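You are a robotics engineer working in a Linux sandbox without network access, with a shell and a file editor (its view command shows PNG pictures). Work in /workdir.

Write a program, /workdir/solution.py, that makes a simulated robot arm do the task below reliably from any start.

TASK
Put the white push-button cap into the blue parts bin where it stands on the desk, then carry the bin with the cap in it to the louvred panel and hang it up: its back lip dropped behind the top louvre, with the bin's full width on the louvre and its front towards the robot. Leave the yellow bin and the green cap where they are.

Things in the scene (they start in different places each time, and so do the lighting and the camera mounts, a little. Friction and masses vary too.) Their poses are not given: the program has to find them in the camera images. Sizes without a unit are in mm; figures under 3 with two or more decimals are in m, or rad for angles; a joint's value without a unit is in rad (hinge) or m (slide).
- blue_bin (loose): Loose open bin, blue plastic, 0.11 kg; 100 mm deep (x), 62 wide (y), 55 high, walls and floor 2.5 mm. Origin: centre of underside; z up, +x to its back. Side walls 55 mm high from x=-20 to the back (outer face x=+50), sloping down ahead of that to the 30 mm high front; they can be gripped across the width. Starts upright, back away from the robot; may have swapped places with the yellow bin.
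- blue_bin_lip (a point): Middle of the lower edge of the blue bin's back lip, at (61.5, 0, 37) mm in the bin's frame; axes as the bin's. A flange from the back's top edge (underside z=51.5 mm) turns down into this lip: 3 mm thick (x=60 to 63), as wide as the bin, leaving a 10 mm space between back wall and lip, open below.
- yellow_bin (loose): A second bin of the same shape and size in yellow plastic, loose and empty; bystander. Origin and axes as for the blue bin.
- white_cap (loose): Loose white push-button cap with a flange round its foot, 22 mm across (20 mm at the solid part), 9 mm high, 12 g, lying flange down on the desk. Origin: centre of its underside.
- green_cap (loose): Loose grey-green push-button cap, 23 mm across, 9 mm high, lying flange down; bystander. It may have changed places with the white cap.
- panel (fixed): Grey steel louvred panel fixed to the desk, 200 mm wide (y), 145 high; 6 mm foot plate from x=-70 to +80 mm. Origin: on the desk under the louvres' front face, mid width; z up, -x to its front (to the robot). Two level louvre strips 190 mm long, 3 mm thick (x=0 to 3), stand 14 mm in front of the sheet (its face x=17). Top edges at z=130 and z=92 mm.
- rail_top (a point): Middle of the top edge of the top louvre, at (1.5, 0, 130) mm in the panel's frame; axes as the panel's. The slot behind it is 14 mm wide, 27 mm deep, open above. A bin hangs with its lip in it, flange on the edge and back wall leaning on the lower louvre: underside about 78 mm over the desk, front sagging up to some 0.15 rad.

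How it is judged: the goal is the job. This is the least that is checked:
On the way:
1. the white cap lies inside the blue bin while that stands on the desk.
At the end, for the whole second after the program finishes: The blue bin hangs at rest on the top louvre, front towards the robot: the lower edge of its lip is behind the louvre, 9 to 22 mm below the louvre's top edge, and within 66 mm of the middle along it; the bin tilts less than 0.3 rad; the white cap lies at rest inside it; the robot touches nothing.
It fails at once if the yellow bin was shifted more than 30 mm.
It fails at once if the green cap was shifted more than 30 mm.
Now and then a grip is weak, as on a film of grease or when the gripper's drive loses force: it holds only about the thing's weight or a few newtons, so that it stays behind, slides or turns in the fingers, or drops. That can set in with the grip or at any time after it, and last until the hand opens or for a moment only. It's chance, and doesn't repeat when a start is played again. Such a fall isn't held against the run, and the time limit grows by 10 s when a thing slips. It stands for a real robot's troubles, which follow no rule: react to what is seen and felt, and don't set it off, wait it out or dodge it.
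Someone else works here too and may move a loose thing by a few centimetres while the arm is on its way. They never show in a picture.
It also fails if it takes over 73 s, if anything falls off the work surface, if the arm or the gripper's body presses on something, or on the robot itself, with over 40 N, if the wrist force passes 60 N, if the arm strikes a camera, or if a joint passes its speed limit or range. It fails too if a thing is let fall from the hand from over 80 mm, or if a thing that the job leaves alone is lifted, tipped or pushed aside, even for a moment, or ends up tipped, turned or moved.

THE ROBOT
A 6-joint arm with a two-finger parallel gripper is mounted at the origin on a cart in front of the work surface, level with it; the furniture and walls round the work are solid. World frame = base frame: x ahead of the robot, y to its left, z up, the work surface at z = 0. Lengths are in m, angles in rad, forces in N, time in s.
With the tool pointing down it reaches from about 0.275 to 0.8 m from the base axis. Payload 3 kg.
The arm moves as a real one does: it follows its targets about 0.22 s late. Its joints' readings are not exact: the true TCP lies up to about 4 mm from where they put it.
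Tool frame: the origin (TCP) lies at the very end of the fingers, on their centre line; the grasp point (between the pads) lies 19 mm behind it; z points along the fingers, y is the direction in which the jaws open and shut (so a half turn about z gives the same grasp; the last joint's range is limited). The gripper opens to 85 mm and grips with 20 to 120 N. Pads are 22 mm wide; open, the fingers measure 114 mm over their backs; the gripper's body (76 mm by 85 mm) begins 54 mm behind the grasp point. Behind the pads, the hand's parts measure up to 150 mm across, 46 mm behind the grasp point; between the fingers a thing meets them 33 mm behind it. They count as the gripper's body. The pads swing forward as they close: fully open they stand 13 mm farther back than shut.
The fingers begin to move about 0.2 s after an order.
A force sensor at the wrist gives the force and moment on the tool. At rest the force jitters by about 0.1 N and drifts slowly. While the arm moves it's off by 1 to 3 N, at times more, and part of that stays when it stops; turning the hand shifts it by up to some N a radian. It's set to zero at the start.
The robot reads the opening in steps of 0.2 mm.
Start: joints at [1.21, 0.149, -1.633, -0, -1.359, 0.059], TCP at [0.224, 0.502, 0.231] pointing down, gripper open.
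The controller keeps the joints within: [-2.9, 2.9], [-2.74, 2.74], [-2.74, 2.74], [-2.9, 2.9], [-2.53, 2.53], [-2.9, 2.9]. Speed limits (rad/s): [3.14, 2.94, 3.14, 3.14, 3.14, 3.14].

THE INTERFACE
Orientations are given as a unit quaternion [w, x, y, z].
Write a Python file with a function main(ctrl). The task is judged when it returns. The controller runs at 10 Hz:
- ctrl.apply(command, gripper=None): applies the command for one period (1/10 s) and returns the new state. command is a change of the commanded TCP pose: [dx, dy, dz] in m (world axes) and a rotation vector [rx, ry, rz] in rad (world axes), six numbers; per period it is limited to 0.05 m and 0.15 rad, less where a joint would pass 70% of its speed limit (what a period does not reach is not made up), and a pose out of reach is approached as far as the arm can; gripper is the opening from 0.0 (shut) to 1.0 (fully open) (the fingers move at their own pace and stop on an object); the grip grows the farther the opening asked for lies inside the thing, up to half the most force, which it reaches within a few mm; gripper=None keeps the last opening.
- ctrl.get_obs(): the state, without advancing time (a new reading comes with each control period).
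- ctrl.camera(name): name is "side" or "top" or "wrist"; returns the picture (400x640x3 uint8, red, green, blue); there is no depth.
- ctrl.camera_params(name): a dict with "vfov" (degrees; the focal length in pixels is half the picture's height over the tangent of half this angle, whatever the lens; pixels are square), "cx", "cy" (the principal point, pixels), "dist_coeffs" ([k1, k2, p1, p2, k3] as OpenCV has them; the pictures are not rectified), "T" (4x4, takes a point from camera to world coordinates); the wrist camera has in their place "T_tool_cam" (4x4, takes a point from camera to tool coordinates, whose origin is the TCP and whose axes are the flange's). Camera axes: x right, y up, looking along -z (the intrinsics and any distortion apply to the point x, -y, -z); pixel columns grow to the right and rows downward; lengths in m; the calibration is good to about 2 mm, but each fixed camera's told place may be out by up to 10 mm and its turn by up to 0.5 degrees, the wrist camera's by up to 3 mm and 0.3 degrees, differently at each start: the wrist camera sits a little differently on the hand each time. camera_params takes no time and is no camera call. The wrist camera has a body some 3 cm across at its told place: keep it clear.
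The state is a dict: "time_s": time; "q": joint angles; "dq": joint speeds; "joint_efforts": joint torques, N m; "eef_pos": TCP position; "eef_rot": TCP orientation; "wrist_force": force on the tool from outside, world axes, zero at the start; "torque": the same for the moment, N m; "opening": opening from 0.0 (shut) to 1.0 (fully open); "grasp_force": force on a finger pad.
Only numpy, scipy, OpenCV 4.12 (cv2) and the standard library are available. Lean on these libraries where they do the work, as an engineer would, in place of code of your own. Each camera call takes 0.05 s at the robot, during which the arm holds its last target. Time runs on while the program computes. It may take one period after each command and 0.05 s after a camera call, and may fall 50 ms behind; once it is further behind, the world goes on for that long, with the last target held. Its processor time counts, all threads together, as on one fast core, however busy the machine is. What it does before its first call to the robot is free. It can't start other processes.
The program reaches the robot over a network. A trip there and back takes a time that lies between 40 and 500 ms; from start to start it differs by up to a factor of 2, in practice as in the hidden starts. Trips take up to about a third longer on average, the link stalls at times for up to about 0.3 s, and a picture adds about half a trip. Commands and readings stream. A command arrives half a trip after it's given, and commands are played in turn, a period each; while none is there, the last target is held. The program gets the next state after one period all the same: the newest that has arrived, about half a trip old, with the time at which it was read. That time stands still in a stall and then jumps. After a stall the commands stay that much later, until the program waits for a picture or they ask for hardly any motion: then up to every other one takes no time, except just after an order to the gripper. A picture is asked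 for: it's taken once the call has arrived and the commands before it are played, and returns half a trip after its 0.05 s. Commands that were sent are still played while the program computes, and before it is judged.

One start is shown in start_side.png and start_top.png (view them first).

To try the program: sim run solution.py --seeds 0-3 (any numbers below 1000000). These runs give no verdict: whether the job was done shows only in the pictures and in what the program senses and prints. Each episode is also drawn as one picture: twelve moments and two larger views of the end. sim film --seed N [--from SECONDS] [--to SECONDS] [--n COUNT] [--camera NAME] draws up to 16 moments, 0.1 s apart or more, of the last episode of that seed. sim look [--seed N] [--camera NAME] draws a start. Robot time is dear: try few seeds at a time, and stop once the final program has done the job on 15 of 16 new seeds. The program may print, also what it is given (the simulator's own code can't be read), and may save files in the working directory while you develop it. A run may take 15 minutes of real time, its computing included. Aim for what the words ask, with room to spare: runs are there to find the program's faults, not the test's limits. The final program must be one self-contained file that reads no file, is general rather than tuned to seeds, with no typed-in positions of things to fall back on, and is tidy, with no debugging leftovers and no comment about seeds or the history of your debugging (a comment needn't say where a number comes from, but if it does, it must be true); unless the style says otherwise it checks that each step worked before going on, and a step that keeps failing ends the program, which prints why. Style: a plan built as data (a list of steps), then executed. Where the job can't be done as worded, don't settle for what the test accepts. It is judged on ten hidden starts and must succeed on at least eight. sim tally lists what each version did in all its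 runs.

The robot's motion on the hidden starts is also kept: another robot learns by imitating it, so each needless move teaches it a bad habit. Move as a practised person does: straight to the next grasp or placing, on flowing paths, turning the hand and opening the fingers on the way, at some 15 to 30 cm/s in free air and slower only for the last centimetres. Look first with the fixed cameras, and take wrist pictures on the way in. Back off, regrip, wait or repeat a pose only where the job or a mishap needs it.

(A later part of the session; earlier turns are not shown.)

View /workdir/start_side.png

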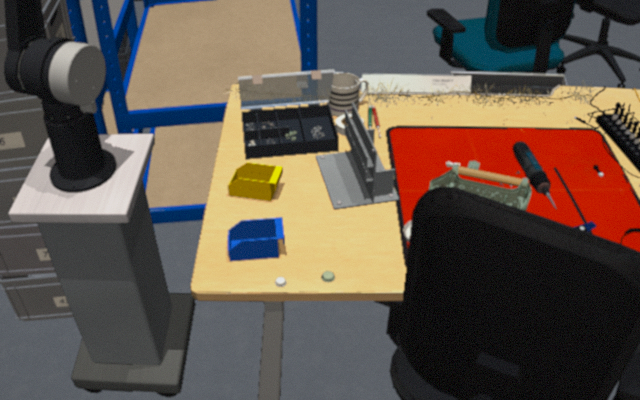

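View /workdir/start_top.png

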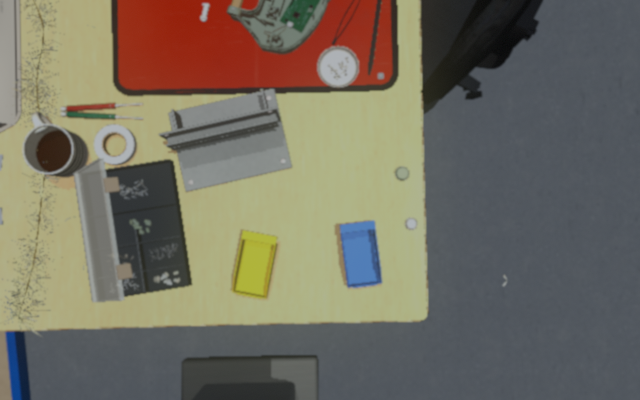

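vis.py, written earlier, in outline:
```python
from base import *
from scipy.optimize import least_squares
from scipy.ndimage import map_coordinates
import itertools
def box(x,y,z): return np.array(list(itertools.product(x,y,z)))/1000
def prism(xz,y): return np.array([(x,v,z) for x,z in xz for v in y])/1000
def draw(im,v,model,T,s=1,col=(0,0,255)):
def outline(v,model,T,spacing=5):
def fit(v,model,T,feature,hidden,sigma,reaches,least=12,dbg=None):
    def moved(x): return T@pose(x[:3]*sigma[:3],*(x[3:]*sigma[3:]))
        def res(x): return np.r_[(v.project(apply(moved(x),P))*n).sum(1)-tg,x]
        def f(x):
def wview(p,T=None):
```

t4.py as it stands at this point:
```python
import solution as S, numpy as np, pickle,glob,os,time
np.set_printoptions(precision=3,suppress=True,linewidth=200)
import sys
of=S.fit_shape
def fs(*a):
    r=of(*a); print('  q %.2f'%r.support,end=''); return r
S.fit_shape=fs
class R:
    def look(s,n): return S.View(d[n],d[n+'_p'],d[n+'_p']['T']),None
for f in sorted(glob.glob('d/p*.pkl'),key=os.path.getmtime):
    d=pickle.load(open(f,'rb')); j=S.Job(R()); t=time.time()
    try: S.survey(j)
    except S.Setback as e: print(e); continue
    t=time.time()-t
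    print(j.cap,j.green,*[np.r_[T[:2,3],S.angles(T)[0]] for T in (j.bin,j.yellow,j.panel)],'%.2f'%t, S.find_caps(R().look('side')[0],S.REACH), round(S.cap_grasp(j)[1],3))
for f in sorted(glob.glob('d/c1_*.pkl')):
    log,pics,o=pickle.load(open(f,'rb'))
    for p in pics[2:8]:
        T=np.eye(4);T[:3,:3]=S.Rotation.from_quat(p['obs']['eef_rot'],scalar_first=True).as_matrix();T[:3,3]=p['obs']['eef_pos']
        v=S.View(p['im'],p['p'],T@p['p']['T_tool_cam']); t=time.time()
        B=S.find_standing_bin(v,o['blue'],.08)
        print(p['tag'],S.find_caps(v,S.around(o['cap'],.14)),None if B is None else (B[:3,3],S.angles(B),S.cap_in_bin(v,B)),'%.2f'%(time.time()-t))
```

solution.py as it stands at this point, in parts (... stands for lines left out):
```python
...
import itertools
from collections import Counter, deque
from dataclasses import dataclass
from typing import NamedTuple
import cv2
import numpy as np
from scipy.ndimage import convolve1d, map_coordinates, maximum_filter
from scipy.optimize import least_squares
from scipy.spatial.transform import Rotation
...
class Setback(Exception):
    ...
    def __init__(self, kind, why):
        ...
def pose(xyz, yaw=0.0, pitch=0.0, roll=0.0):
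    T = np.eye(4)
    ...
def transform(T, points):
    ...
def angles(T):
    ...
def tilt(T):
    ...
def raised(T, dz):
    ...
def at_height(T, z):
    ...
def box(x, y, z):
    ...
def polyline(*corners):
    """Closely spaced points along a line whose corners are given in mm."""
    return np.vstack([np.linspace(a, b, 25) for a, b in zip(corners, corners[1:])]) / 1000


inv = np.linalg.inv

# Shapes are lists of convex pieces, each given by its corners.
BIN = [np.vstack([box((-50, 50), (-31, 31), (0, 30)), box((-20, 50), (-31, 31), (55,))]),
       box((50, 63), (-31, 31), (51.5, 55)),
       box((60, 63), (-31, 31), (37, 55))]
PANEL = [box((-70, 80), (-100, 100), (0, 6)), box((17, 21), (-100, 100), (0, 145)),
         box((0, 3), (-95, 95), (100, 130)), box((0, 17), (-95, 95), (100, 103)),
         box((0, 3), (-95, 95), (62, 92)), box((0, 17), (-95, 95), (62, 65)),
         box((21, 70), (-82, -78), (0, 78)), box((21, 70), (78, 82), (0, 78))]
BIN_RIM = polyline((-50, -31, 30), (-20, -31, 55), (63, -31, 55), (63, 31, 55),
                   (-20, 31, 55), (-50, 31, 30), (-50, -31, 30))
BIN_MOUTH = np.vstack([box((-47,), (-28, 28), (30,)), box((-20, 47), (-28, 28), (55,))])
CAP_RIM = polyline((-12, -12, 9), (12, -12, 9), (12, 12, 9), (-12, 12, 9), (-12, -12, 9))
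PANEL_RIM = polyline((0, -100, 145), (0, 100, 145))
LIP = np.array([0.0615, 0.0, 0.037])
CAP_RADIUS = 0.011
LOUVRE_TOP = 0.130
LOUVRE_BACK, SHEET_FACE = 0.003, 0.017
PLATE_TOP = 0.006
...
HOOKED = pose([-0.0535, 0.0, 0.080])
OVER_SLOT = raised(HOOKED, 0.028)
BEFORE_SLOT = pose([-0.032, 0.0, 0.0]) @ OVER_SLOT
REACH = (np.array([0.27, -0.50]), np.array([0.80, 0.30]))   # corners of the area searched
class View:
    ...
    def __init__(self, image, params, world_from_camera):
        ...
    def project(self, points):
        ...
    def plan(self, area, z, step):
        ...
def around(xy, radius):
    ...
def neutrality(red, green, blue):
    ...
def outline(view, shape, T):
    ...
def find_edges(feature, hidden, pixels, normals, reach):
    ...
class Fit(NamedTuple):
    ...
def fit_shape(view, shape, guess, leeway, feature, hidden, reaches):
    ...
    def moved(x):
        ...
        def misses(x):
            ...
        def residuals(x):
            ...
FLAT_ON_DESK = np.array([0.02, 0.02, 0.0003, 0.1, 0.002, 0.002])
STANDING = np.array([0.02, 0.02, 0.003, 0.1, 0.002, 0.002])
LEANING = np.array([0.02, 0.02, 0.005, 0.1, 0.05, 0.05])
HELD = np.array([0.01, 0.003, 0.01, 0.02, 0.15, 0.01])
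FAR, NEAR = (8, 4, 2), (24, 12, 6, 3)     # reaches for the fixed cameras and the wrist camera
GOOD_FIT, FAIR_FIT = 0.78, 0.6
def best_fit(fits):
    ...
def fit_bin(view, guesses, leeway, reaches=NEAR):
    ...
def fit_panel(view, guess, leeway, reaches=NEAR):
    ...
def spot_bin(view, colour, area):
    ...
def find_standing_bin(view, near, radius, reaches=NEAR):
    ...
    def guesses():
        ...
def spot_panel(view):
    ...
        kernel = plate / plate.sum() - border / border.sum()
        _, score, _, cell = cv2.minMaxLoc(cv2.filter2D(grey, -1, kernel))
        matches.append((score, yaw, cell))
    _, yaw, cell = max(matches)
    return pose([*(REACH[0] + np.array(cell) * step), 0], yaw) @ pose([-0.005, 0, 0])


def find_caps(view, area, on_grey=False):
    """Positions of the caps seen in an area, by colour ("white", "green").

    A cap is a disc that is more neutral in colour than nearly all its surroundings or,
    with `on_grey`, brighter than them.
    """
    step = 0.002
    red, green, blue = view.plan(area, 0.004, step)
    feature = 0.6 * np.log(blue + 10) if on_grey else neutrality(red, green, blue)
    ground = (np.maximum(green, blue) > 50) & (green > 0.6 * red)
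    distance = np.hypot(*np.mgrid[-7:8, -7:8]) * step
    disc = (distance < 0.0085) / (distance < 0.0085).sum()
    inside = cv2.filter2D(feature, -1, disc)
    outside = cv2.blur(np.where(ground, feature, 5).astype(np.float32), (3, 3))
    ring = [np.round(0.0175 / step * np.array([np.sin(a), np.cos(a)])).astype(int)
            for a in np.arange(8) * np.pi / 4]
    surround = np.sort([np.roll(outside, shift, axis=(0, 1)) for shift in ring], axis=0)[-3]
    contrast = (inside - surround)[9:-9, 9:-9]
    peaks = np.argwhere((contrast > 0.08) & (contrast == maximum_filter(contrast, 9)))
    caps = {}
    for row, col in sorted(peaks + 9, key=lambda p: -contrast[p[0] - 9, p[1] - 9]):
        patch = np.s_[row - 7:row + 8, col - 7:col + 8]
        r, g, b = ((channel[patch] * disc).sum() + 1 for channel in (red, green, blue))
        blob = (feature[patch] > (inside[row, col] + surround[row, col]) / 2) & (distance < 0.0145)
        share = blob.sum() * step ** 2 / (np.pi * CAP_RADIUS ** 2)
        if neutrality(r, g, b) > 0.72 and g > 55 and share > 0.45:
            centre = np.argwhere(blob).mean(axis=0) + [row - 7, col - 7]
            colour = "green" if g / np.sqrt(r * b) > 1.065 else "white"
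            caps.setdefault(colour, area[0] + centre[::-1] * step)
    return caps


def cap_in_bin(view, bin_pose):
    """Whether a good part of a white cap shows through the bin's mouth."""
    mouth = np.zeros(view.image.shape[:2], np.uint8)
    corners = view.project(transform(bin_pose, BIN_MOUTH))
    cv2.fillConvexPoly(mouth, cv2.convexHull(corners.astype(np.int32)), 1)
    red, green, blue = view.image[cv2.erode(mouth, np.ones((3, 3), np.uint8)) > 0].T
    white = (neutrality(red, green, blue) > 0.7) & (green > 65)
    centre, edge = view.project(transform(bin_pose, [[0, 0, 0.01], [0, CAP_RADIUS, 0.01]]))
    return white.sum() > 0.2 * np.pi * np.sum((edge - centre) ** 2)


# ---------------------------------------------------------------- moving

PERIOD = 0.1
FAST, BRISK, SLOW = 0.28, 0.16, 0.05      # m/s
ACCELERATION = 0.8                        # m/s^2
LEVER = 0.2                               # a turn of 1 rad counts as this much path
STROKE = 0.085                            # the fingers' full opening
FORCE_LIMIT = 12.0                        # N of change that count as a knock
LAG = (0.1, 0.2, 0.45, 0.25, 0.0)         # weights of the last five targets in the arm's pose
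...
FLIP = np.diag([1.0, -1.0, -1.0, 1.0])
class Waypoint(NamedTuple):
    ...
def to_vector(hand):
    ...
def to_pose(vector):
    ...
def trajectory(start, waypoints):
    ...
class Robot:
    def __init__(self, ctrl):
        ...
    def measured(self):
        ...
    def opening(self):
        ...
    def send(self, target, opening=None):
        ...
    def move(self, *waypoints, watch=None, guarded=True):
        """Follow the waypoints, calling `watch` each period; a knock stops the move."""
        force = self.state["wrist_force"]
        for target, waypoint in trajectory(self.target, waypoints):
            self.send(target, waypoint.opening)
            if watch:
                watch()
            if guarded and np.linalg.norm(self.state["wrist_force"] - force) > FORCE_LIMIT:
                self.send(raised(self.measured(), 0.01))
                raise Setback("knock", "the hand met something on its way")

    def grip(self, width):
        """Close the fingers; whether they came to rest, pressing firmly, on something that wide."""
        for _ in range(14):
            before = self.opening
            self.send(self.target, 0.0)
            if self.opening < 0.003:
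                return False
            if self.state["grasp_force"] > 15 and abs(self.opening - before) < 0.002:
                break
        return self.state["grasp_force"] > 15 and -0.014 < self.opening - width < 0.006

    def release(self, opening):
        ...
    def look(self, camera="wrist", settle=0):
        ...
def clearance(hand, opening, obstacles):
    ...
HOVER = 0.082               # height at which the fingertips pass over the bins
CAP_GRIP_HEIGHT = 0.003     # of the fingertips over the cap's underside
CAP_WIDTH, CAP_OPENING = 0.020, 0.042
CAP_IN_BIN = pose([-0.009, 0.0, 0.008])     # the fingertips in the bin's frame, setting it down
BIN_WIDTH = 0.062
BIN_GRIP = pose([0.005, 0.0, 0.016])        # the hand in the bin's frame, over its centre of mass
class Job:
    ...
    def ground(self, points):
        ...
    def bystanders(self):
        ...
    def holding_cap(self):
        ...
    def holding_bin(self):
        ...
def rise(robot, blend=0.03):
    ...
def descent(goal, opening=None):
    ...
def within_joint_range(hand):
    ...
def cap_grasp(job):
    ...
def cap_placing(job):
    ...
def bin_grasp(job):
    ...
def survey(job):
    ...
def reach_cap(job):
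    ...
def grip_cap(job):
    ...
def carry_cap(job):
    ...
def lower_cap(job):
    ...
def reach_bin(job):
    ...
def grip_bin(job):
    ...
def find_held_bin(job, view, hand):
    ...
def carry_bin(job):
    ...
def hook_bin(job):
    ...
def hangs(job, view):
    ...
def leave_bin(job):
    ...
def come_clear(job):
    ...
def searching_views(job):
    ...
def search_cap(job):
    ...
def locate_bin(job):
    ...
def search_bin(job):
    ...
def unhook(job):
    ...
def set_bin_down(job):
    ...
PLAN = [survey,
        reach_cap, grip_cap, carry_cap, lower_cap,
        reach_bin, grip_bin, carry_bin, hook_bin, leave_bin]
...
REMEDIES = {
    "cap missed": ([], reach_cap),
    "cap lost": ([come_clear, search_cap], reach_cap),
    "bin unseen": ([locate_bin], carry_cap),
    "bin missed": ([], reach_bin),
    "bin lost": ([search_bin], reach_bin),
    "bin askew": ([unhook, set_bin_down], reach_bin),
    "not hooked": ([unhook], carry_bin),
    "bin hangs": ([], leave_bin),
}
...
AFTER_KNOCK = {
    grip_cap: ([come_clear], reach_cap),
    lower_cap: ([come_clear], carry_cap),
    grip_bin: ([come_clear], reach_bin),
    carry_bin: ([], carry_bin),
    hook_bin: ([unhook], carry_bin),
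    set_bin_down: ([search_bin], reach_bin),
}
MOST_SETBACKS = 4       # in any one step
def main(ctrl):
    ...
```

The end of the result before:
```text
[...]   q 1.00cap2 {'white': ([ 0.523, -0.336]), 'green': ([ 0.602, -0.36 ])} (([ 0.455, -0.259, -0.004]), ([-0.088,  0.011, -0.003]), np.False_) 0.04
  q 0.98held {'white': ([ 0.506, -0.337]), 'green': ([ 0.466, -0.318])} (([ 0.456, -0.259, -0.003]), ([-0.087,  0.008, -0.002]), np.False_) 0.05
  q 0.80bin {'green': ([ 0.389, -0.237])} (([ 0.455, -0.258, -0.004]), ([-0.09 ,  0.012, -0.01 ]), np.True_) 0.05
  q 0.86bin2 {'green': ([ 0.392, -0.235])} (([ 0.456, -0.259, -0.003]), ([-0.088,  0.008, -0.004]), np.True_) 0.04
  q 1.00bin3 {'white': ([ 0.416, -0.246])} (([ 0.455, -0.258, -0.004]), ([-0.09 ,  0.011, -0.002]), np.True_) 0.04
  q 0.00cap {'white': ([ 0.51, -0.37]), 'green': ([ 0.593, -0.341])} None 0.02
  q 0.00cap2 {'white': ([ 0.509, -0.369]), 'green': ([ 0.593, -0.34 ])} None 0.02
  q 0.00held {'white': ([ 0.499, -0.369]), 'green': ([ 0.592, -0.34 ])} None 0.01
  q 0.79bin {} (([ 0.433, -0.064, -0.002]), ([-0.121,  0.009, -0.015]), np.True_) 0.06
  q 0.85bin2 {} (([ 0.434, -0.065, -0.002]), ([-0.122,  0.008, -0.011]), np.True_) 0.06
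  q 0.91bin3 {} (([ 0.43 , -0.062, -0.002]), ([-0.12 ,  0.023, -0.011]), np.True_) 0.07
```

```bash
cd /workdir; python3 - <<'E'
import re
s=open('solution.py').read()
a=s.index('def find_caps'); b=s.index('def cap_in_bin')
s=s[:a]+'''def find_caps(view, area, on_grey=False):
    """Positions of the caps seen in an area, by colour ("white", "green").

    A cap is a disc more neutral in colour than the desk or the blue bin round it or, with
    `on_grey`, brighter than the grey round it.  Something else may adjoin it on one side.
    """
    step, margin = 0.002, 9
    red, green, blue = view.plan(area, 0.004, step)
    if on_grey:
        feature = 0.6 * np.log(blue + 10)
        ground = (neutrality(red, green, blue) > 0.75) & (green > 50)
    else:
        feature = neutrality(red, green, blue)
        desk = (red > 1.1 * blue) & (green > 0.6 * red) & (green > 50)
        ground = desk | (blue > 1.6 * red + 25)
    distance = np.hypot(*np.mgrid[-7:8, -7:8]) * step
    disc = (distance < 0.0085) / (distance < 0.0085).sum()
    inside = cv2.filter2D(feature, -1, disc)
    outside = cv2.blur(np.where(ground, feature, inside + 0.1).astype(np.float32), (3, 3))
    shifts = [np.round(0.0175 / step * np.array([np.sin(a), np.cos(a)])).astype(int)
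              for a in np.arange(16) * np.pi / 8]
    ring = np.array([np.roll(outside, shift, axis=(0, 1)) for shift in shifts])
    contrast = np.clip(inside - ring, 0, 0.3)
    mean = contrast.mean(axis=0)
    plain = contrast > 0.06
    peaks = (plain.sum(axis=0) >= 12) & (plain[:8] | plain[8:]).all(axis=0)
    peaks &= mean == maximum_filter(mean * peaks, 9)
    cells = np.argwhere(peaks[margin:-margin, margin:-margin]) + margin
    caps = {}
    for row, col in sorted(cells, key=lambda c: (-plain[:, c[0], c[1]].sum(), -mean[c[0], c[1]])):
        patch = np.s_[row - 7:row + 8, col - 7:col + 8]
        r, g, b = ((channel[patch] * disc).sum() + 1 for channel in (red, green, blue))
        level = (inside[row, col] + np.median(ring[:, row, col])) / 2
        blob = (feature[patch] > level) & (distance < 0.0145)
        share = blob.sum() * step ** 2 / (np.pi * CAP_RADIUS ** 2)
        if neutrality(r, g, b) > 0.72 and g > 55 and share > 0.5:
            centre = np.argwhere(blob).mean(axis=0) + [row - 7, col - 7]
            colour = "green" if g / np.sqrt(r * b) > 1.065 else "white"
            caps.setdefault(colour, area[0] + centre[::-1] * step)
    return caps


'''+s[b:]
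open('solution.py','w').write(s)
E
sed 's/^            colour = "green" if.*/&; print("[%s %.3f n%d m%.2f sh%.2f %s]"%(colour,g\/np.sqrt(r*b),plain[:,row,col].sum(),mean[row,col],share,(area[0] + centre[::-1] * step).round(2)),end="")/' solution.py > sdbg.py; sed 's/import solution/import sdbg/' t4.py > t4d.py; OPENBLAS_NUM_THREADS=1 python3 t4d.py | sed 's/array//g' | cut -c1-330
cat > t5.py <<'E'
import solution as S, numpy as np, pickle,glob,cv2
from vis import draw
out=[]
for f in sorted(glob.glob('d/c1_*.pkl'))[1:]:
    log,pics,o=pickle.load(open(f,'rb'))
    for p in pics[5:8]:
        T=np.eye(4);T[:3,:3]=S.Rotation.from_quat(p['obs']['eef_rot'],scalar_first=True).as_matrix();T[:3,3]=p['obs']['eef_pos']
        v=S.View(p['im'],p['p'],T@p['p']['T_tool_cam']);B=S.find_standing_bin(v,o['blue'],.08)
        im=cv2.resize(p['im'][120:300,280:490,::-1],None,fx=3,fy=3,interpolation=cv2.INTER_CUBIC); v.centre=v.centre-[280,120]; draw(im,v,S.BIN,B,3); out.append(im)
cv2.imwrite('z.png',np.vstack([np.hstack(out[:3]),np.hstack(out[3:])]))
E
python3 t5.py
```

View /workdir/z.png

```text
[white 1.024 n16 m0.26 sh1.07 [ 0.5  -0.35]][green 1.114 n16 m0.19 sh1.29 [ 0.6  -0.36]][white 1.030 n16 m0.18 sh0.58 [0.73 0.27]][white 1.025 n13 m0.18 sh1.26 [0.68 0.15]][white 1.026 n12 m0.19 sh1.15 [0.68 0.2 ]][white 1.027 n12 m0.18 sh1.18 [0.7  0.19]][white 1.026 n12 m0.18 sh1.34 [0.67 0.15]][white 1.025 n12 m0.17 sh1.19 [0
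[white 1.043 n16 m0.26 sh0.97 [ 0.58 -0.35]][green 1.128 n16 m0.19 sh1.24 [ 0.52 -0.35]][white 1.048 n16 m0.17 sh0.56 [0.72 0.28]][white 1.037 n13 m0.18 sh1.23 [0.67 0.16]][green 1.066 n13 m0.14 sh0.81 [0.67 0.27]][white 1.038 n12 m0.18 sh1.19 [0.68 0.2 ]][white 1.038 n12 m0.17 sh1.17 [0.66 0.21]][white 1.038 n12 m0.17 sh1.17 [0
[white 1.017 n16 m0.26 sh0.96 [ 0.6  -0.35]][green 1.105 n16 m0.19 sh1.33 [ 0.52 -0.36]][white 1.027 n16 m0.17 sh0.54 [0.72 0.26]][white 1.018 n13 m0.18 sh1.20 [0.69 0.18]][white 1.020 n13 m0.16 sh1.16 [0.67 0.24]][white 1.019 n12 m0.18 sh1.16 [0.67 0.19]][white 1.017 n12 m0.18 sh1.26 [0.67 0.14]][white 1.017 n12 m0.18 sh1.20 [0
[white 1.030 n16 m0.26 sh1.01 [ 0.53 -0.36]][green 1.113 n16 m0.20 sh1.26 [ 0.61 -0.35]][white 1.037 n16 m0.18 sh0.55 [0.73 0.27]][white 1.043 n13 m0.20 sh1.16 [0.69 0.2 ]][white 1.041 n12 m0.19 sh1.29 [0.68 0.15]][white 1.041 n12 m0.19 sh1.25 [0.69 0.15]][white 1.040 n12 m0.19 sh1.20 [0.7  0.16]][white 1.042 n12 m0.19 sh1.20 [0
[white 1.007 n16 m0.20 sh1.05 [ 0.51 -0.34]][green 1.077 n16 m0.16 sh0.63 [0.72 0.27]][green 1.110 n14 m0.08 sh1.24 [ 0.59 -0.36]][white 1.046 n13 m0.16 sh0.84 [0.67 0.25]][white 1.014 n12 m0.18 sh1.27 [0.66 0.25]][white 1.022 n12 m0.17 sh1.18 [0.66 0.2 ]][white 1.018 n12 m0.16 sh1.16 [0.68 0.18]][white 1.005 n12 m0.15 sh1.21 [0
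[white 1.004 n16 m0.19 sh0.97 [ 0.59 -0.35]][green 1.079 n16 m0.16 sh0.58 [0.72 0.26]][white 1.012 n14 m0.17 sh1.14 [0.67 0.24]][white 1.015 n14 m0.15 sh0.81 [0.62 0.27]][green 1.069 n13 m0.14 sh0.65 [0.69 0.25]][white 1.009 n12 m0.18 sh1.19 [0.66 0.2 ]][white 1.014 n12 m0.17 sh1.16 [0.67 0.2 ]][white 1.009 n12 m0.16 sh1.23 [0.6
[white 1.007 n16 m0.22 sh0.98 [ 0.53 -0.35]][white 1.047 n16 m0.15 sh0.53 [0.72 0.26]][green 1.106 n16 m0.10 sh1.35 [ 0.59 -0.34]][white 1.052 n13 m0.14 sh0.75 [0.68 0.25]][white 1.006 n12 m0.18 sh1.17 [0.69 0.18]][white 1.008 n12 m0.17 sh1.16 [0.68 0.19]][white 1.006 n12 m0.16 sh1.14 [0.69 0.17]][white 1.014 n12 m0.16 sh1.14 [0
[white 1.008 n16 m0.25 sh0.96 [ 0.52 -0.36]][white 1.050 n16 m0.18 sh0.58 [0.72 0.27]][green 1.115 n16 m0.13 sh1.32 [ 0.6  -0.35]][white 1.008 n12 m0.20 sh1.20 [0.66 0.2 ]][white 1.010 n12 m0.20 sh1.17 [0.67 0.2 ]][white 1.003 n12 m0.20 sh1.24 [0.66 0.15]][white 1.012 n12 m0.20 sh1.19 [0.69 0.19]][white 1.008 n12 m0.20 sh1.14 [0
[white 1.013 n16 m0.22 sh0.99 [ 0.51 -0.35]][green 1.094 n16 m0.16 sh0.56 [0.73 0.26]][green 1.116 n16 m0.09 sh1.24 [ 0.59 -0.35]][white 1.028 n14 m0.20 sh1.25 [0.67 0.24]][white 1.021 n14 m0.16 sh0.72 [0.62 0.27]][green 1.127 n14 m0.09 sh0.52 [0.74 0.16]][white 1.012 n12 m0.19 sh1.27 [0.66 0.2 ]][white 1.022 n12 m0.19 sh1.25 [0
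[white 1.009 n16 m0.26 sh0.96 [ 0.54 -0.34]][white 1.052 n16 m0.16 sh0.52 [0.74 0.27]][green 1.110 n16 m0.12 sh1.30 [ 0.61 -0.36]][green 1.077 n13 m0.15 sh0.61 [0.76 0.01]][white 1.062 n13 m0.15 sh0.76 [0.69 0.26]][white 1.009 n12 m0.19 sh1.17 [0.7  0.19]][white 1.005 n12 m0.19 sh1.28 [0.66 0.15]][white 1.004 n12 m0.19 sh1.28 [0
[white 1.029 n16 m0.24 sh0.95 [ 0.52 -0.34]][green 1.106 n16 m0.17 sh1.27 [ 0.6  -0.36]][white 1.029 n16 m0.16 sh0.56 [0.72 0.27]][white 1.025 n13 m0.17 sh1.17 [0.68 0.15]][white 1.025 n12 m0.17 sh1.19 [0.69 0.19]][white 1.024 n12 m0.17 sh1.16 [0.67 0.21]][white 1.024 n12 m0.16 sh1.25 [0.67 0.15]][white 1.023 n12 m0.16 sh1.23 [0
[white 1.020 n16 m0.25 sh1.02 [ 0.5  -0.37]][green 1.109 n16 m0.21 sh1.30 [ 0.58 -0.34]][white 1.029 n16 m0.17 sh0.55 [0.71 0.26]][white 1.045 n13 m0.13 sh0.77 [0.67 0.26]][white 1.021 n12 m0.19 sh1.18 [0.67 0.19]][white 1.021 n12 m0.18 sh1.24 [0.65 0.14]][white 1.022 n12 m0.18 sh1.19 [0.67 0.16]][white 1.022 n12 m0.18 sh1.29 [0
  q 1.00[white 1.014 n16 m0.30 sh1.07 [ 0.5  -0.35]][green 1.111 n16 m0.21 sh1.57 [ 0.59 -0.36]]cap {'white': ([ 0.502, -0.349]), 'green': ([ 0.593, -0.358])} (([ 0.446, -0.247, -0.   ]), ([0.244, 0.017, 0.004]), np.False_) 0.06
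  q 1.00[white 1.017 n16 m0.30 sh1.08 [ 0.5  -0.35]][green 1.105 n16 m0.21 sh1.61 [ 0.59 -0.36]][white 1.013 n12 m0.15 sh0.88 [ 0.55 -0.38]][white 1.014 n12 m0.15 sh0.71 [ 0.47 -0.38]]cap2 {'white': ([ 0.502, -0.349]), 'green': ([ 0.594, -0.358])} (([ 0.447, -0.247,  0.001]), ([ 0.244, -0.009,  0.002]), np.False_) 0.06
  q 1.00[green 1.100 n16 m0.20 sh1.66 [ 0.59 -0.36]][white 1.008 n12 m0.19 sh1.40 [ 0.5  -0.35]]held {'green': ([ 0.594, -0.358]), 'white': ([ 0.501, -0.35 ])} (([ 0.447, -0.247,  0.001]), ([ 0.244, -0.   , -0.004]), np.False_) 0.05
  q 0.81bin {} (([ 0.446, -0.247, -0.   ]), ([ 0.242,  0.021, -0.011]), np.True_) 0.07
  q 0.88bin2 {} (([ 0.447, -0.248, -0.   ]), ([ 0.243,  0.015, -0.004]), np.True_) 0.08
  q 0.98[white 1.002 n16 m0.30 sh1.06 [ 0.46 -0.23]][white 1.006 n16 m0.30 sh1.09 [ 0.46 -0.23]][white 1.006 n16 m0.30 sh1.07 [ 0.46 -0.23]][white 1.004 n16 m0.30 sh1.09 [ 0.46 -0.23]][white 1.013 n16 m0.30 sh1.16 [ 0.46 -0.23]][white 1.016 n16 m0.30 sh1.19 [ 0.46 -0.23]][white 1.015 n16 m0.30 sh1.17 [ 0.46 -0.23]][white 1.006 n
  q 1.00[white 1.015 n16 m0.29 sh0.99 [ 0.52 -0.34]][green 1.097 n16 m0.15 sh1.54 [ 0.6  -0.36]][green 1.129 n12 m0.14 sh1.03 [ 0.46 -0.31]]cap {'white': ([ 0.523, -0.336]), 'green': ([ 0.602, -0.359])} (([ 0.455, -0.259, -0.004]), ([-0.088,  0.01 , -0.002]), np.False_) 0.06
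  q 1.00[white 1.016 n16 m0.29 sh1.05 [ 0.52 -0.34]][green 1.097 n16 m0.15 sh1.55 [ 0.6  -0.36]][white 1.028 n12 m0.13 sh0.81 [ 0.48 -0.36]]cap2 {'white': ([ 0.523, -0.336]), 'green': ([ 0.601, -0.359])} (([ 0.455, -0.259, -0.004]), ([-0.088,  0.011, -0.003]), np.False_) 0.07
  q 0.98[green 1.094 n14 m0.16 sh0.75 [ 0.47 -0.32]][white 0.981 n13 m0.19 sh1.00 [ 0.5  -0.22]][green 1.126 n12 m0.17 sh1.40 [ 0.63 -0.22]]held {'green': ([ 0.466, -0.318]), 'white': ([ 0.503, -0.22 ])} (([ 0.456, -0.259, -0.003]), ([-0.087,  0.008, -0.002]), np.False_) 0.08
  q 0.80[green 1.094 n16 m0.10 sh1.46 [ 0.6  -0.36]][green 1.122 n14 m0.14 sh0.95 [ 0.39 -0.24]]bin {'green': ([ 0.601, -0.357])} (([ 0.455, -0.258, -0.004]), ([-0.09 ,  0.012, -0.01 ]), np.True_) 0.07
  q 0.86[green 1.094 n16 m0.10 sh1.40 [ 0.6  -0.36]]bin2 {'green': ([ 0.602, -0.359])} (([ 0.456, -0.259, -0.003]), ([-0.088,  0.008, -0.004]), np.True_) 0.06
  q 1.00[white 1.015 n16 m0.30 sh1.17 [ 0.42 -0.25]][green 1.118 n14 m0.15 sh0.81 [ 0.6  -0.36]]bin3 {'white': ([ 0.416, -0.246]), 'green': ([ 0.597, -0.358])} (([ 0.455, -0.258, -0.004]), ([-0.09 ,  0.011, -0.002]), np.True_) 0.05
  q 0.00[white 1.005 n16 m0.27 sh1.04 [ 0.51 -0.37]][green 1.090 n16 m0.24 sh1.52 [ 0.59 -0.34]]cap {'white': ([ 0.51, -0.37]), 'green': ([ 0.593, -0.341])} None 0.02
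  q 0.00[white 1.006 n16 m0.27 sh1.02 [ 0.51 -0.37]][green 1.093 n16 m0.24 sh1.54 [ 0.59 -0.34]]cap2 {'white': ([ 0.509, -0.37 ]), 'green': ([ 0.593, -0.34 ])} None 0.02
  q 0.00[green 1.096 n16 m0.23 sh1.58 [ 0.59 -0.34]][white 1.006 n13 m0.19 sh1.20 [ 0.5  -0.37]]held {'green': ([ 0.593, -0.341]), 'white': ([ 0.499, -0.369])} None 0.02
  q 0.79bin {} (([ 0.433, -0.064, -0.002]), ([-0.121,  0.009, -0.015]), np.True_) 0.07
  q 0.85bin2 {} (([ 0.434, -0.065, -0.002]), ([-0.122,  0.008, -0.011]), np.True_) 0.06
  q 0.91bin3 {} (([ 0.43 , -0.062, -0.002]), ([-0.12 ,  0.023, -0.011]), np.True_) 0.06
```

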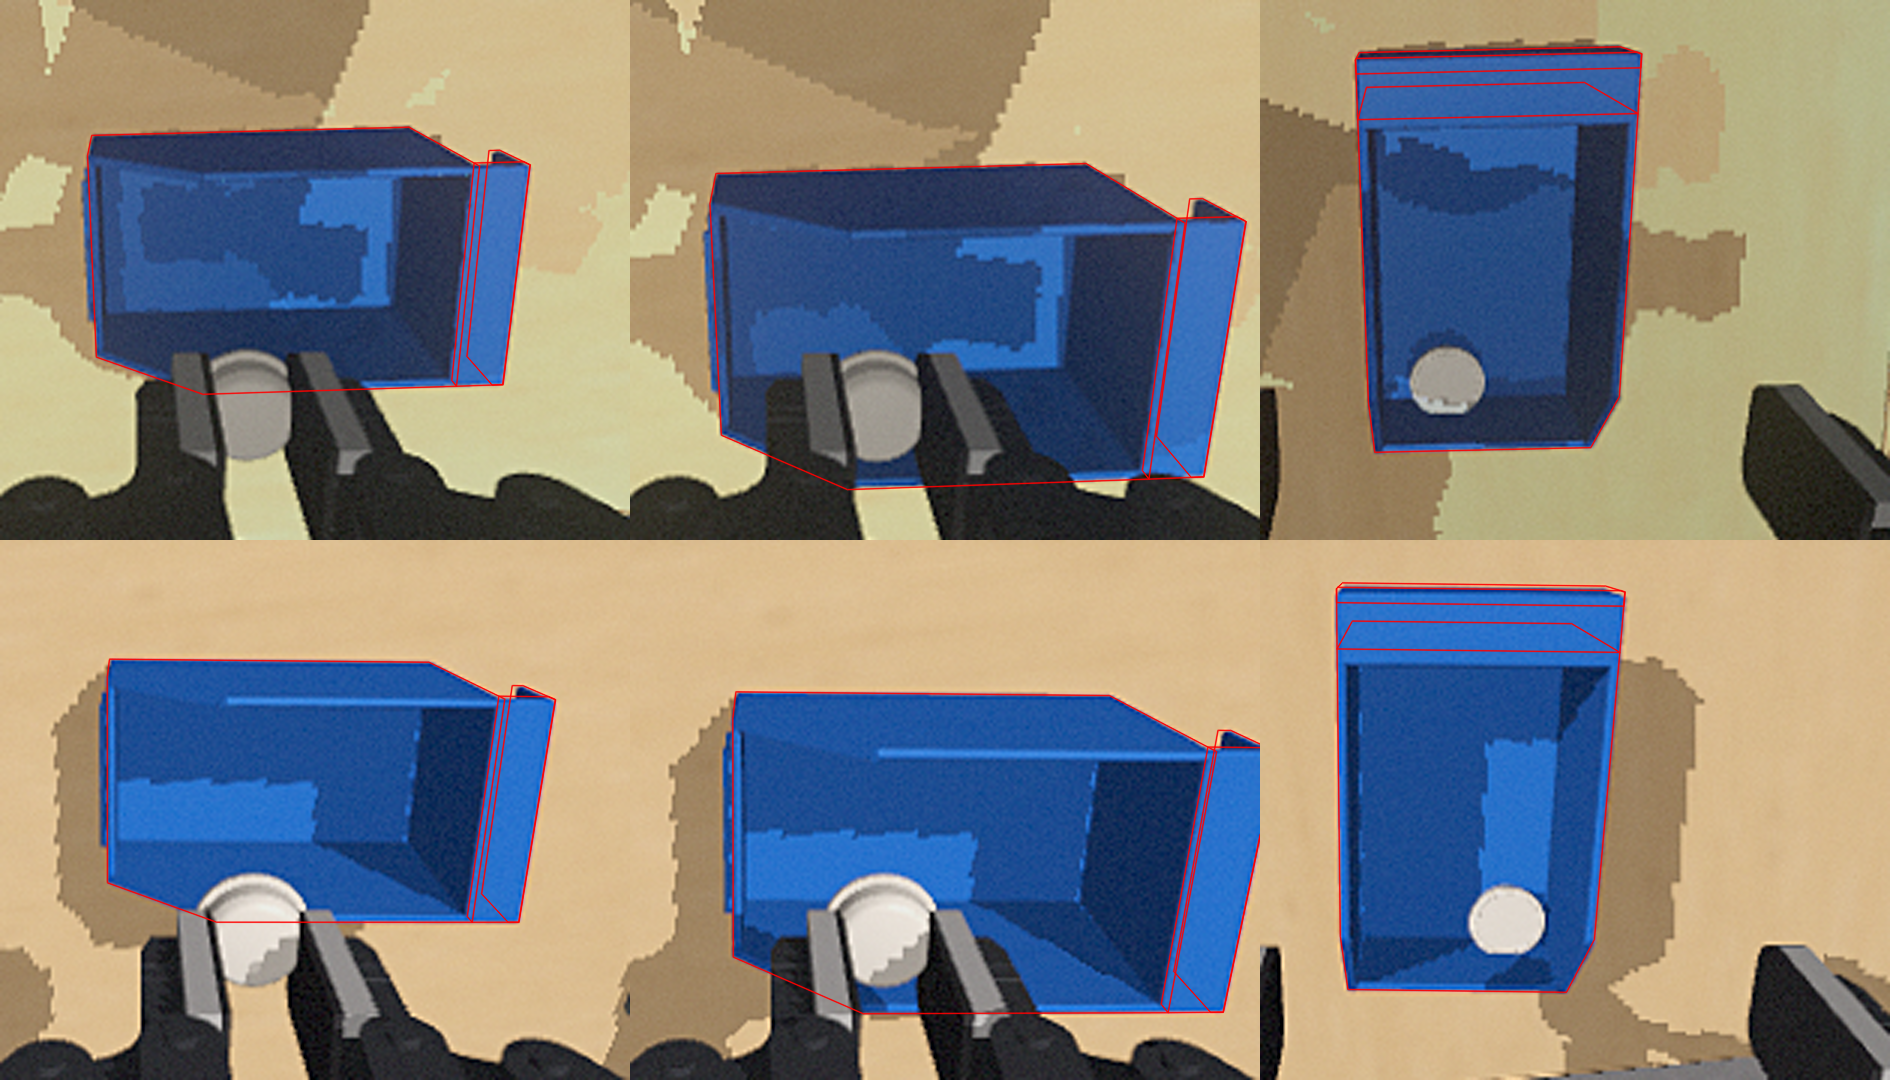

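```bash
cd /workdir; python3 - <<'E'
s=open('solution.py').read()
a=s.index('    peaks = (plain.sum'); b=s.index('def cap_in_bin')
s=s[:a]+'''    enclosed = (plain.sum(axis=0) >= 13) & (plain[:8] | plain[8:]).all(axis=0)
    score = enclosed * contrast.mean(axis=0) * plain.mean(axis=0) ** 3
    peaks = (score > 0.04) & (score == maximum_filter(score, 9))
    cells = np.argwhere(peaks[margin:-margin, margin:-margin]) + margin
    caps = {}
    for row, col in sorted(cells, key=lambda cell: -score[tuple(cell)]):
        patch = np.s_[row - 7:row + 8, col - 7:col + 8]
        r, g, b = ((channel[patch] * disc).sum() + 1 for channel in (red, green, blue))
        level = (inside[row, col] + np.median(ring[:, row, col])) / 2
        blob = (feature[patch] > level) & (distance < 0.0145)
        if neutrality(r, g, b) < 0.72 or g < 55 or blob.sum() * step ** 2 < 0.67 * np.pi * CAP_RADIUS ** 2:
            continue
        centre = area[0] + (np.argwhere(blob).mean(axis=0) + [row - 7, col - 7])[::-1] * step
        if g > 1.068 * np.sqrt(r * b):
            caps.setdefault("green", centre)
        elif on_grey or score[row, col] > 0.115:
            caps.setdefault("white", centre)
    return caps


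'''+s[b:]
s=s.replace("    mean = contrast.mean(axis=0)\n","")
s=s.replace("""       box((60, 63), (-31, 31), (37, 55))]""","""       box((60, 63), (-31, 31), (37, 55)),
       box((-52, -50), (-22, 22), (8, 25))]""")
open('solution.py','w').write(s)
E
OPENBLAS_NUM_THREADS=1 python3 t4.py | sed 's/array//g' | cut -c1-200
cat > rec.py <<'E'

# ---- dev recording
import pickle as _pk, os as _os, time as _tm
_main=main
_L=dict(log=[],pics=[],fits=[])
_fs=fit_shape
def fit_shape(view,shape,*a):
    r=_fs(view,shape,*a); _L['fits'].append((len(_L['pics'])-1,'B' if shape is BIN else 'P',r.pose,r.support)); return r
_look=Robot.look
def _lk(self,camera='wrist',settle=0):
    v,h=_look(self,camera,settle); _L['pics'][-1].update(hand=h,T=inv(v.camera_from_world),p=self.ctrl.camera_params(camera)); return v,h
Robot.look=_lk
class _C:
    def __init__(s,c): s.c=c
    def __getattr__(s,n): return getattr(s.c,n)
    def apply(s,cmd,gripper=None):
        o=s.c.apply(cmd,gripper=gripper); _L['log'].append((cmd,gripper,o)); return o
    def camera(s,n):
        im=s.c.camera(n); _L['pics'].append(dict(im=im,name=n,obs=s.c.get_obs(),i=len(_L['log']))); return im
def main(ctrl):
    try: _main(_C(ctrl))
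    finally:
        n='d/r_%d_%d.pkl'%(_tm.time()%1e6,_os.getpid()); _pk.dump(_L,open(n,'wb'))
        P=[f for f in _L['fits'] if f[1]=='P'][-1]
        print(n,' '.join('%d%s%.2f'%(f[0],f[1],f[3]) for f in _L['fits']))
        for f in [f for f in _L['fits'] if f[1]=='B'][-3:]:
            T=inv(P[2])@f[2]; print('lip',(transform(T,LIP)*1000).round(1),angles(T).round(3),end='; ')
E
cat > go.sh <<'E'
cat solution.py rec.py > dev.py; sim run dev.py --seeds $1 | sed "s/peaks (.*limit)://"
E
sh go.sh 0-2
```

```text
  q 1.00  q 0.93[ 0.505 -0.348] [ 0.598 -0.359] [ 0.451 -0.246  0.23 ] [ 0.461 -0.062 -0.405] [ 0.672 -0.117 -0.222] 0.53 {'white': ([ 0.496, -0.349]), 'green': ([ 0.588, -0.36 ])} 0.037
  q 1.00  q 0.90[ 0.583 -0.35 ] [ 0.517 -0.351] [ 0.439 -0.266  0.045] [ 0.432 -0.07  -0.077] [ 0.654 -0.023  0.203] 0.25 {'white': ([ 0.593, -0.372]), 'green': ([ 0.527, -0.373])} 0.018
  q 0.78  q 0.97[ 0.596 -0.355] [ 0.518 -0.358] [ 0.452 -0.284 -0.106] [ 0.433 -0.091 -0.079] [ 0.644 -0.13   0.037] 0.32 {'white': ([ 0.602, -0.353]), 'green': ([ 0.524, -0.357])} 0.028
  q 1.00  q 1.00[ 0.528 -0.358] [ 0.605 -0.353] [ 0.445 -0.255 -0.169] [ 0.456 -0.068 -0.305] [ 0.659 -0.111 -0.18 ] 0.35 {'white': ([ 0.527, -0.352]), 'green': ([ 0.604, -0.348])} 0.026
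  q 0.81  q 0.92[ 0.514 -0.336] [ 0.593 -0.36 ] [ 0.448 -0.255 -0.106] [ 0.441 -0.082 -0.121] [ 0.67  -0.086 -0.192] 0.26 {'white': ([ 0.519, -0.344]), 'green': ([ 0.598, -0.369])} 0.022
  q 1.00  q 0.91[ 0.59  -0.346] None [ 0.432 -0.083 -0.182] [ 0.43  -0.243 -0.266] [ 0.672 -0.054 -0.103] 0.28 {'white': ([ 0.588, -0.341]), 'green': ([ 0.524, -0.34 ])} 0.058
  q 1.00  q 1.00[ 0.53 -0.35] [ 0.586 -0.345] [ 0.459 -0.078  0.002] [ 0.45  -0.28   0.111] [ 0.661 -0.112 -0.049] 0.30 {'white': ([ 0.537, -0.338]), 'green': ([ 0.593, -0.332])} 0.008
  q 1.00  q 0.94[ 0.518 -0.358] [ 0.603 -0.348] [ 0.457 -0.264  0.297] [ 0.441 -0.066 -0.225] [ 0.668 -0.042 -0.115] 0.25 {'white': ([ 0.507, -0.353]), 'green': ([ 0.594, -0.344])} 0.034
  q 1.00  q 0.97[ 0.505 -0.351] [ 0.594 -0.353] [ 0.456 -0.088  0.015] [ 0.432 -0.267 -0.251] [ 0.653 -0.036  0.124] 0.26 {'white': ([ 0.507, -0.359]), 'green': ([ 0.595, -0.363])} 0.018
  q 0.78  q 0.90[ 0.535 -0.336] [ 0.608 -0.356] [ 0.462 -0.059  0.348] [ 0.44  -0.26  -0.371] [ 0.687 -0.112  0.122] 0.38 {'white': ([ 0.517, -0.336]), 'green': ([ 0.59 , -0.355])} 0.018
  q 1.00  q 0.85[ 0.521 -0.341] [ 0.597 -0.36 ] [ 0.442 -0.241  0.301] [ 0.446 -0.089 -0.197] [ 0.679 -0.12  -0.155] 0.27 {'white': ([ 0.519, -0.33 ]), 'green': ([ 0.595, -0.35 ])} 0.021
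  q 1.00  q 0.97[ 0.496 -0.371] [ 0.581 -0.342] [ 0.421 -0.064 -0.122] [ 0.445 -0.26  -0.095] [ 0.632 -0.091 -0.208] 0.23 {'white': ([ 0.51 , -0.366]), 'green': ([ 0.594, -0.337])} 0.032
  q 1.00cap {'white': ([ 0.502, -0.349]), 'green': ([ 0.593, -0.358])} (([ 0.446, -0.247, -0.   ]), ([0.243, 0.015, 0.003]), np.False_) 0.04
  q 1.00cap2 {'white': ([ 0.502, -0.349]), 'green': ([ 0.594, -0.358])} (([ 0.446, -0.247,  0.   ]), ([0.244, 0.006, 0.004]), np.False_) 0.04
  q 0.99held {'green': ([ 0.594, -0.358])} (([ 0.444, -0.248, -0.003]), ([ 0.24 ,  0.205, -0.004]), np.False_) 0.05
  q 0.83bin {} (([ 0.446, -0.247, -0.   ]), ([ 0.241,  0.022, -0.012]), np.True_) 0.05
  q 0.92bin2 {} (([ 0.447, -0.248, -0.   ]), ([ 0.243,  0.016, -0.005]), np.True_) 0.04
  q 0.94bin3 {'white': ([ 0.456, -0.23 ]), 'green': ([ 0.591, -0.356])} (([ 0.443, -0.246,  0.   ]), ([0.241, 0.009, 0.004]), np.True_) 0.04
  q 1.00cap {'white': ([ 0.523, -0.336]), 'green': ([ 0.602, -0.359])} (([ 0.455, -0.259, -0.004]), ([-0.088,  0.01 , -0.003]), np.False_) 0.04
  q 1.00cap2 {'white': ([ 0.523, -0.336]), 'green': ([ 0.601, -0.359])} (([ 0.455, -0.259, -0.004]), ([-0.088,  0.014, -0.004]), np.False_) 0.04
  q 0.98held {'white': ([ 0.502, -0.22 ]), 'green': ([ 0.466, -0.318])} (([ 0.456, -0.259, -0.003]), ([-0.087,  0.008, -0.002]), np.False_) 0.04
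  q 0.85bin {'green': ([ 0.601, -0.357])} (([ 0.455, -0.258, -0.003]), ([-0.091,  0.014, -0.011]), np.True_) 0.04
  q 0.93bin2 {'green': ([ 0.602, -0.359])} (([ 0.455, -0.259, -0.003]), ([-0.09 ,  0.01 , -0.008]), np.True_) 0.03
  q 1.00bin3 {'white': ([ 0.416, -0.246]), 'green': ([ 0.597, -0.358])} (([ 0.455, -0.258, -0.003]), ([-0.091,  0.02 , -0.003]), np.True_) 0.04
  q 0.00cap {'white': ([ 0.51, -0.37]), 'green': ([ 0.593, -0.341])} None 0.01
  q 0.00cap2 {'white': ([ 0.509, -0.37 ]), 'green': ([ 0.593, -0.34 ])} None 0.01
  q 0.00held {'green': ([ 0.593, -0.341])} None 0.01
  q 0.89bin {} (([ 0.433, -0.064, -0.002]), ([-0.122,  0.012, -0.014]), np.True_) 0.04
  q 0.94bin2 {} (([ 0.434, -0.065, -0.002]), ([-0.123,  0.011, -0.013]), np.True_) 0.04
  q 0.99bin3 {} (([ 0.429, -0.062, -0.002]), ([-0.121,  0.029, -0.014]), np.True_) 0.04
seed 0: ran (8.52 s, 0.42 s of it while the program computed)
   {'wrist_N': 13.38, 'joint_speed': 0.29}
  printed:
    7.0 s, carry_cap: the hand met something on its way
    Giving up in carry_cap: the hand met something on its way.
    d/r_217555_1436.pkl 0B1.00 0P0.93 1B1.00
    lip [-131.8 -147.7   37. ] [ 0.452 -0.    -0.   ]; lip [-132.7 -151.3   32. ] [ 0.468  0.016 -0.001]; 
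seed 1: ran (8.21 s, 0.28 s of it while the program computed)
   {'wrist_N': 14.09, 'joint_speed': 0.25}
  printed:
    6.8 s, carry_cap: the hand met something on its way
    Giving up in carry_cap: the hand met something on its way.
    d/r_217555_1440.pkl 0B1.00 0P0.90 1B0.95
    lip [-198.3 -204.1   37.1] [-0.157 -0.    -0.001]; lip [-196.8 -219.4   32.2] [-0.15   0.01  -0.002]; 
seed 2: ran (8.97 s, 0.42 s of it while the program computed)
   {'wrist_N': 12.94, 'joint_speed': 0.25}; upsets: ['white_cap was moved 19 mm at 4.0 s']
  printed:
    7.4 s, carry_cap: the hand met something on its way
    Giving up in carry_cap: the hand met something on its way.
    d/r_217556_1437.pkl 0B1.00 0P1.00 1B1.00
    lip [-123.2 -178.7   37.1] [ 0.011  0.    -0.   ]; lip [-127.6 -185.7   29.8] [ 0.017  0.018 -0.004]; 
seed 0 drawn, picture: /workdir/pics/film_18_0.png
seed 1 drawn, picture: /workdir/pics/film_18_1.png
seed 2 drawn, picture: /workdir/pics/film_18_2.png
3 run
```

```bash
cd /workdir; cat > lg.py <<'E'
import pickle,sys,numpy as np
np.set_printoptions(precision=1,suppress=True,linewidth=200)
L=pickle.load(open(sys.argv[1],'rb')); a,b=float(sys.argv[2]),float(sys.argv[3])
p=L['pics'][0]['obs']['eef_pos'].copy(); pi={q['i']:k for k,q in enumerate(L['pics'])}
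for i,(c,g,o) in enumerate(L['log']):
    p+=c[:3]
    if a<o['time_s']<b:
        if i in pi: print('--pic',pi[i],L['pics'][pi[i]]['name'])
        print('%.2f'%o['time_s'],p*1000,o['eef_pos']*1000,g and round(g*85),o['wrist_force'],'%.1f %.1f'%(o['opening']*85,o['grasp_force']))
E
python3 lg.py d/r_217555_1436.pkl 3.5 9
```

```text
3.55 [ 462.3 -219.4  126.6] [ 427.1 -115.2  162.9] 42 [ 0.2 -1.  -1.3] 42.0 0.0
3.66 [ 470.5 -244.1  118.1] [ 436.1 -142.1  154.9] 42 [-1.4 -0.4 -0.9] 42.0 0.0
3.74 [ 478.6 -268.7  109.5] [ 443.  -162.6  148.5] 42 [-0.7 -0.6 -0.2] 42.0 0.0
3.83 [ 486.7 -293.3  101. ] [ 450.5 -185.2  141.1] 42 [ 0.5 -0.2  0.6] 42.0 0.0
3.96 [ 494.5 -316.9   92.8] [ 460.8 -216.   131. ] 42 [-0.9  1.1 -0.5] 42.0 0.0
4.06 [ 500.2 -334.2   86.8] [ 469.1 -240.7  122.8] 42 [-0.2 -0.5  1.4] 42.0 0.0
4.15 [ 503.7 -344.6   83.2] [ 476.6 -263.3  115.3] 42 [-0.  -1.3 -0.6] 42.0 0.0
4.26 [ 504.7 -347.6   82.2] [ 485.3 -289.4  106.4] 42 [-0.2 -1.3  1. ] 42.0 0.0
4.35 [ 504.8 -348.1   82. ] [ 491.6 -309.1   99.4] 42 [-0.1 -1.2 -1.2] 42.0 0.0
--pic 1 wrist
4.86 [ 504.5 -348.6   78.9] [ 504.1 -346.8   83.4] 42 [-0.5 -0.2 -0.2] 42.0 0.0
4.94 [ 503.6 -350.    69.6] [ 504.5 -347.3   83.2] 42 [-0.4  0.2  0.1] 42.0 0.0
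5.05 [ 503.3 -350.5   55.4] [ 504.7 -347.7   82.6] None [-0.6 -0.   0. ] 42.0 0.0
5.16 [ 503.3 -350.5   41.1] [ 505.1 -348.7   80.2] None [-1.5 -0.4 -0.6] 42.0 0.0
5.25 [ 503.3 -350.5   26.8] [ 506.3 -350.5   75.6] None [-0.6 -1.2  0.7] 42.0 0.0
5.36 [ 503.3 -350.5   15.7] [ 507.5 -352.3   65.7] None [-0.3 -0.   1. ] 42.0 0.0
5.45 [ 503.3 -350.5   10.3] [ 506.  -351.8   52.9] None [-1.  -0.1  0.5] 42.0 0.0
5.52 [ 503.3 -350.5    5.9] [ 504.9 -351.3   42.9] None [-1.5 -0.9  1.1] 42.0 0.0
5.64 [ 503.3 -350.5    3.4] [ 503.8 -350.7   26.5] None [-1.4 -0.1 -0.3] 42.0 0.0
5.75 [ 503.3 -350.5    3. ] [ 503.4 -350.5   16.9] None [-0.4 -0.4  0.2] 42.0 0.0
5.86 [ 503.3 -350.5    3. ] [ 503.5 -350.5   10.8] 0.0 [-0.4 -0.3 -0.2] 42.0 0.0
5.96 [ 503.3 -350.5    3. ] [ 503.5 -350.5    7.1] 0.0 [-0.2  0.  -0. ] 42.0 0.0
6.06 [ 503.3 -350.5    3. ] [ 503.5 -350.4    5.1] 0.0 [-0.4  0.1 -0.1] 42.0 0.0
6.16 [ 503.3 -350.5    3. ] [ 503.6 -350.2    4.3] 0.0 [-0.6  0.2 -0.1] 38.6 0.0
6.26 [ 503.3 -350.5    3. ] [ 503.6 -350.2    4. ] 0.0 [-0.6 -0.  -0.2] 23.8 0.0
6.33 [ 503.3 -350.5    3. ] [ 503.8 -350.2    4. ] 0.0 [-0.8  2.6 14.1] 14.5 58.4
6.45 [ 503.3 -350.5    3. ] [ 503.8 -350.2    4. ] 0.0 [-0.1  2.8 13. ] 14.3 58.7
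6.55 [ 503.3 -350.5    6.9] [ 503.8 -350.2    4.1] None [ 0.   2.8 13. ] 14.3 58.7
6.65 [ 503.3 -350.5   18.5] [ 503.8 -350.2    4.1] None [-0.1  2.8 12.9] 14.3 58.7
6.73 [ 503.3 -350.5   34.2] [ 503.8 -350.2    4. ] None [ 0.1  2.8 13.1] 14.3 58.7
6.86 [ 503.1 -350.2   49.9] [ 503.8 -350.2    4.1] None [-0.1  2.7 12.8] 14.3 58.6
6.93 [ 500.9 -346.7   65. ] [ 502.9 -349.7    5.4] None [ 0.1  0.1 -0.2] 14.1 58.5
7.05 [ 502.9 -349.6   15.4] [ 499.6 -347.7   16.6] None [-0.6 -0.5 -0.1] 14.1 58.5
```

```bash
cd /workdir; python3 - <<'E'
s=open('solution.py').read()
s=s.replace('''        force = self.state["wrist_force"]
''','''        expected = np.array([self.state["wrist_force"], np.zeros(3)])    # as at the start, or free
''')
s=s.replace('''            if guarded and np.linalg.norm(self.state["wrist_force"] - force) > FORCE_LIMIT:''','''            if guarded and np.linalg.norm(self.state["wrist_force"] - expected, axis=1).min() > FORCE_LIMIT:''')
s=s.replace("-0.014 < self.opening - width","-0.013 < self.opening - width")
open('solution.py','w').write(s)
E
sh go.sh 0-2
```

```text
seed 0: ran (20.64 s, 0.43 s of it while the program computed)
   {'wrist_N': 27.02, 'joint_speed': 0.43}
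  printed:
    13.8 s, carry_bin: the hand met something on its way
    Done: the bin hangs on the top louvre with the cap in it.
    d/r_217640_1523.pkl 0B1.00 0P0.93 1B1.00 2B0.88 3B0.94 4B0.94 4P0.89 5B0.91 6B0.96
    lip [-15.5  -6.1 155.5] [-0.    -0.026 -0.003]; lip [  8.6   0.9 118.9] [ 0.001 -0.003 -0.001]; lip [  5.3   0.2 118.2] [ 0.001 -0.14   0.001]; 
seed 1: ran (23.86 s, 0.38 s of it while the program computed)
   {'wrist_N': 19.84, 'joint_speed': 0.43}
  printed:
    6.9 s, carry_cap: the cap has slipped out of the fingers
    Done: the bin hangs on the top louvre with the cap in it.
    d/r_217659_1524.pkl 0B1.00 0P0.90 1B0.99 3B0.97 4B0.83 5B0.99 6B0.87 6P0.90 7B0.81 8B0.99
    lip [-26.3  -2.6 154.4] [ 0.01  -0.057 -0.008]; lip [7.400e+00 1.000e-01 1.194e+02] [ 0.004 -0.01  -0.003]; lip [  4.5  -0.3 117.5] [-0.    -0.143  0.002]; 
seed 2: ran (20.57 s, 0.33 s of it while the program computed)
   {'wrist_N': 26.48, 'joint_speed': 0.42}; upsets: ['white_cap was moved 19 mm at 3.9 s']
  printed:
    Done: the bin hangs on the top louvre with the cap in it.
    d/r_217645_1526.pkl 0B1.00 0P1.00 1B1.00 2B0.87 3B0.97 4B0.92 4P0.89 5B0.96 6B0.96
    lip [-19.   -4.2 154. ] [ 0.01  -0.029  0.001]; lip [  9.    0.5 119.6] [ 0.    -0.003  0.001]; lip [ 4.400e+00 -1.000e-01  1.166e+02] [ 0.    -0.136 -0.   ]; 
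seed 0 drawn, picture: /workdir/pics/film_21_0.png
seed 1 drawn, picture: /workdir/pics/film_21_1.png
seed 2 drawn, picture: /workdir/pics/film_21_2.png
3 run
```

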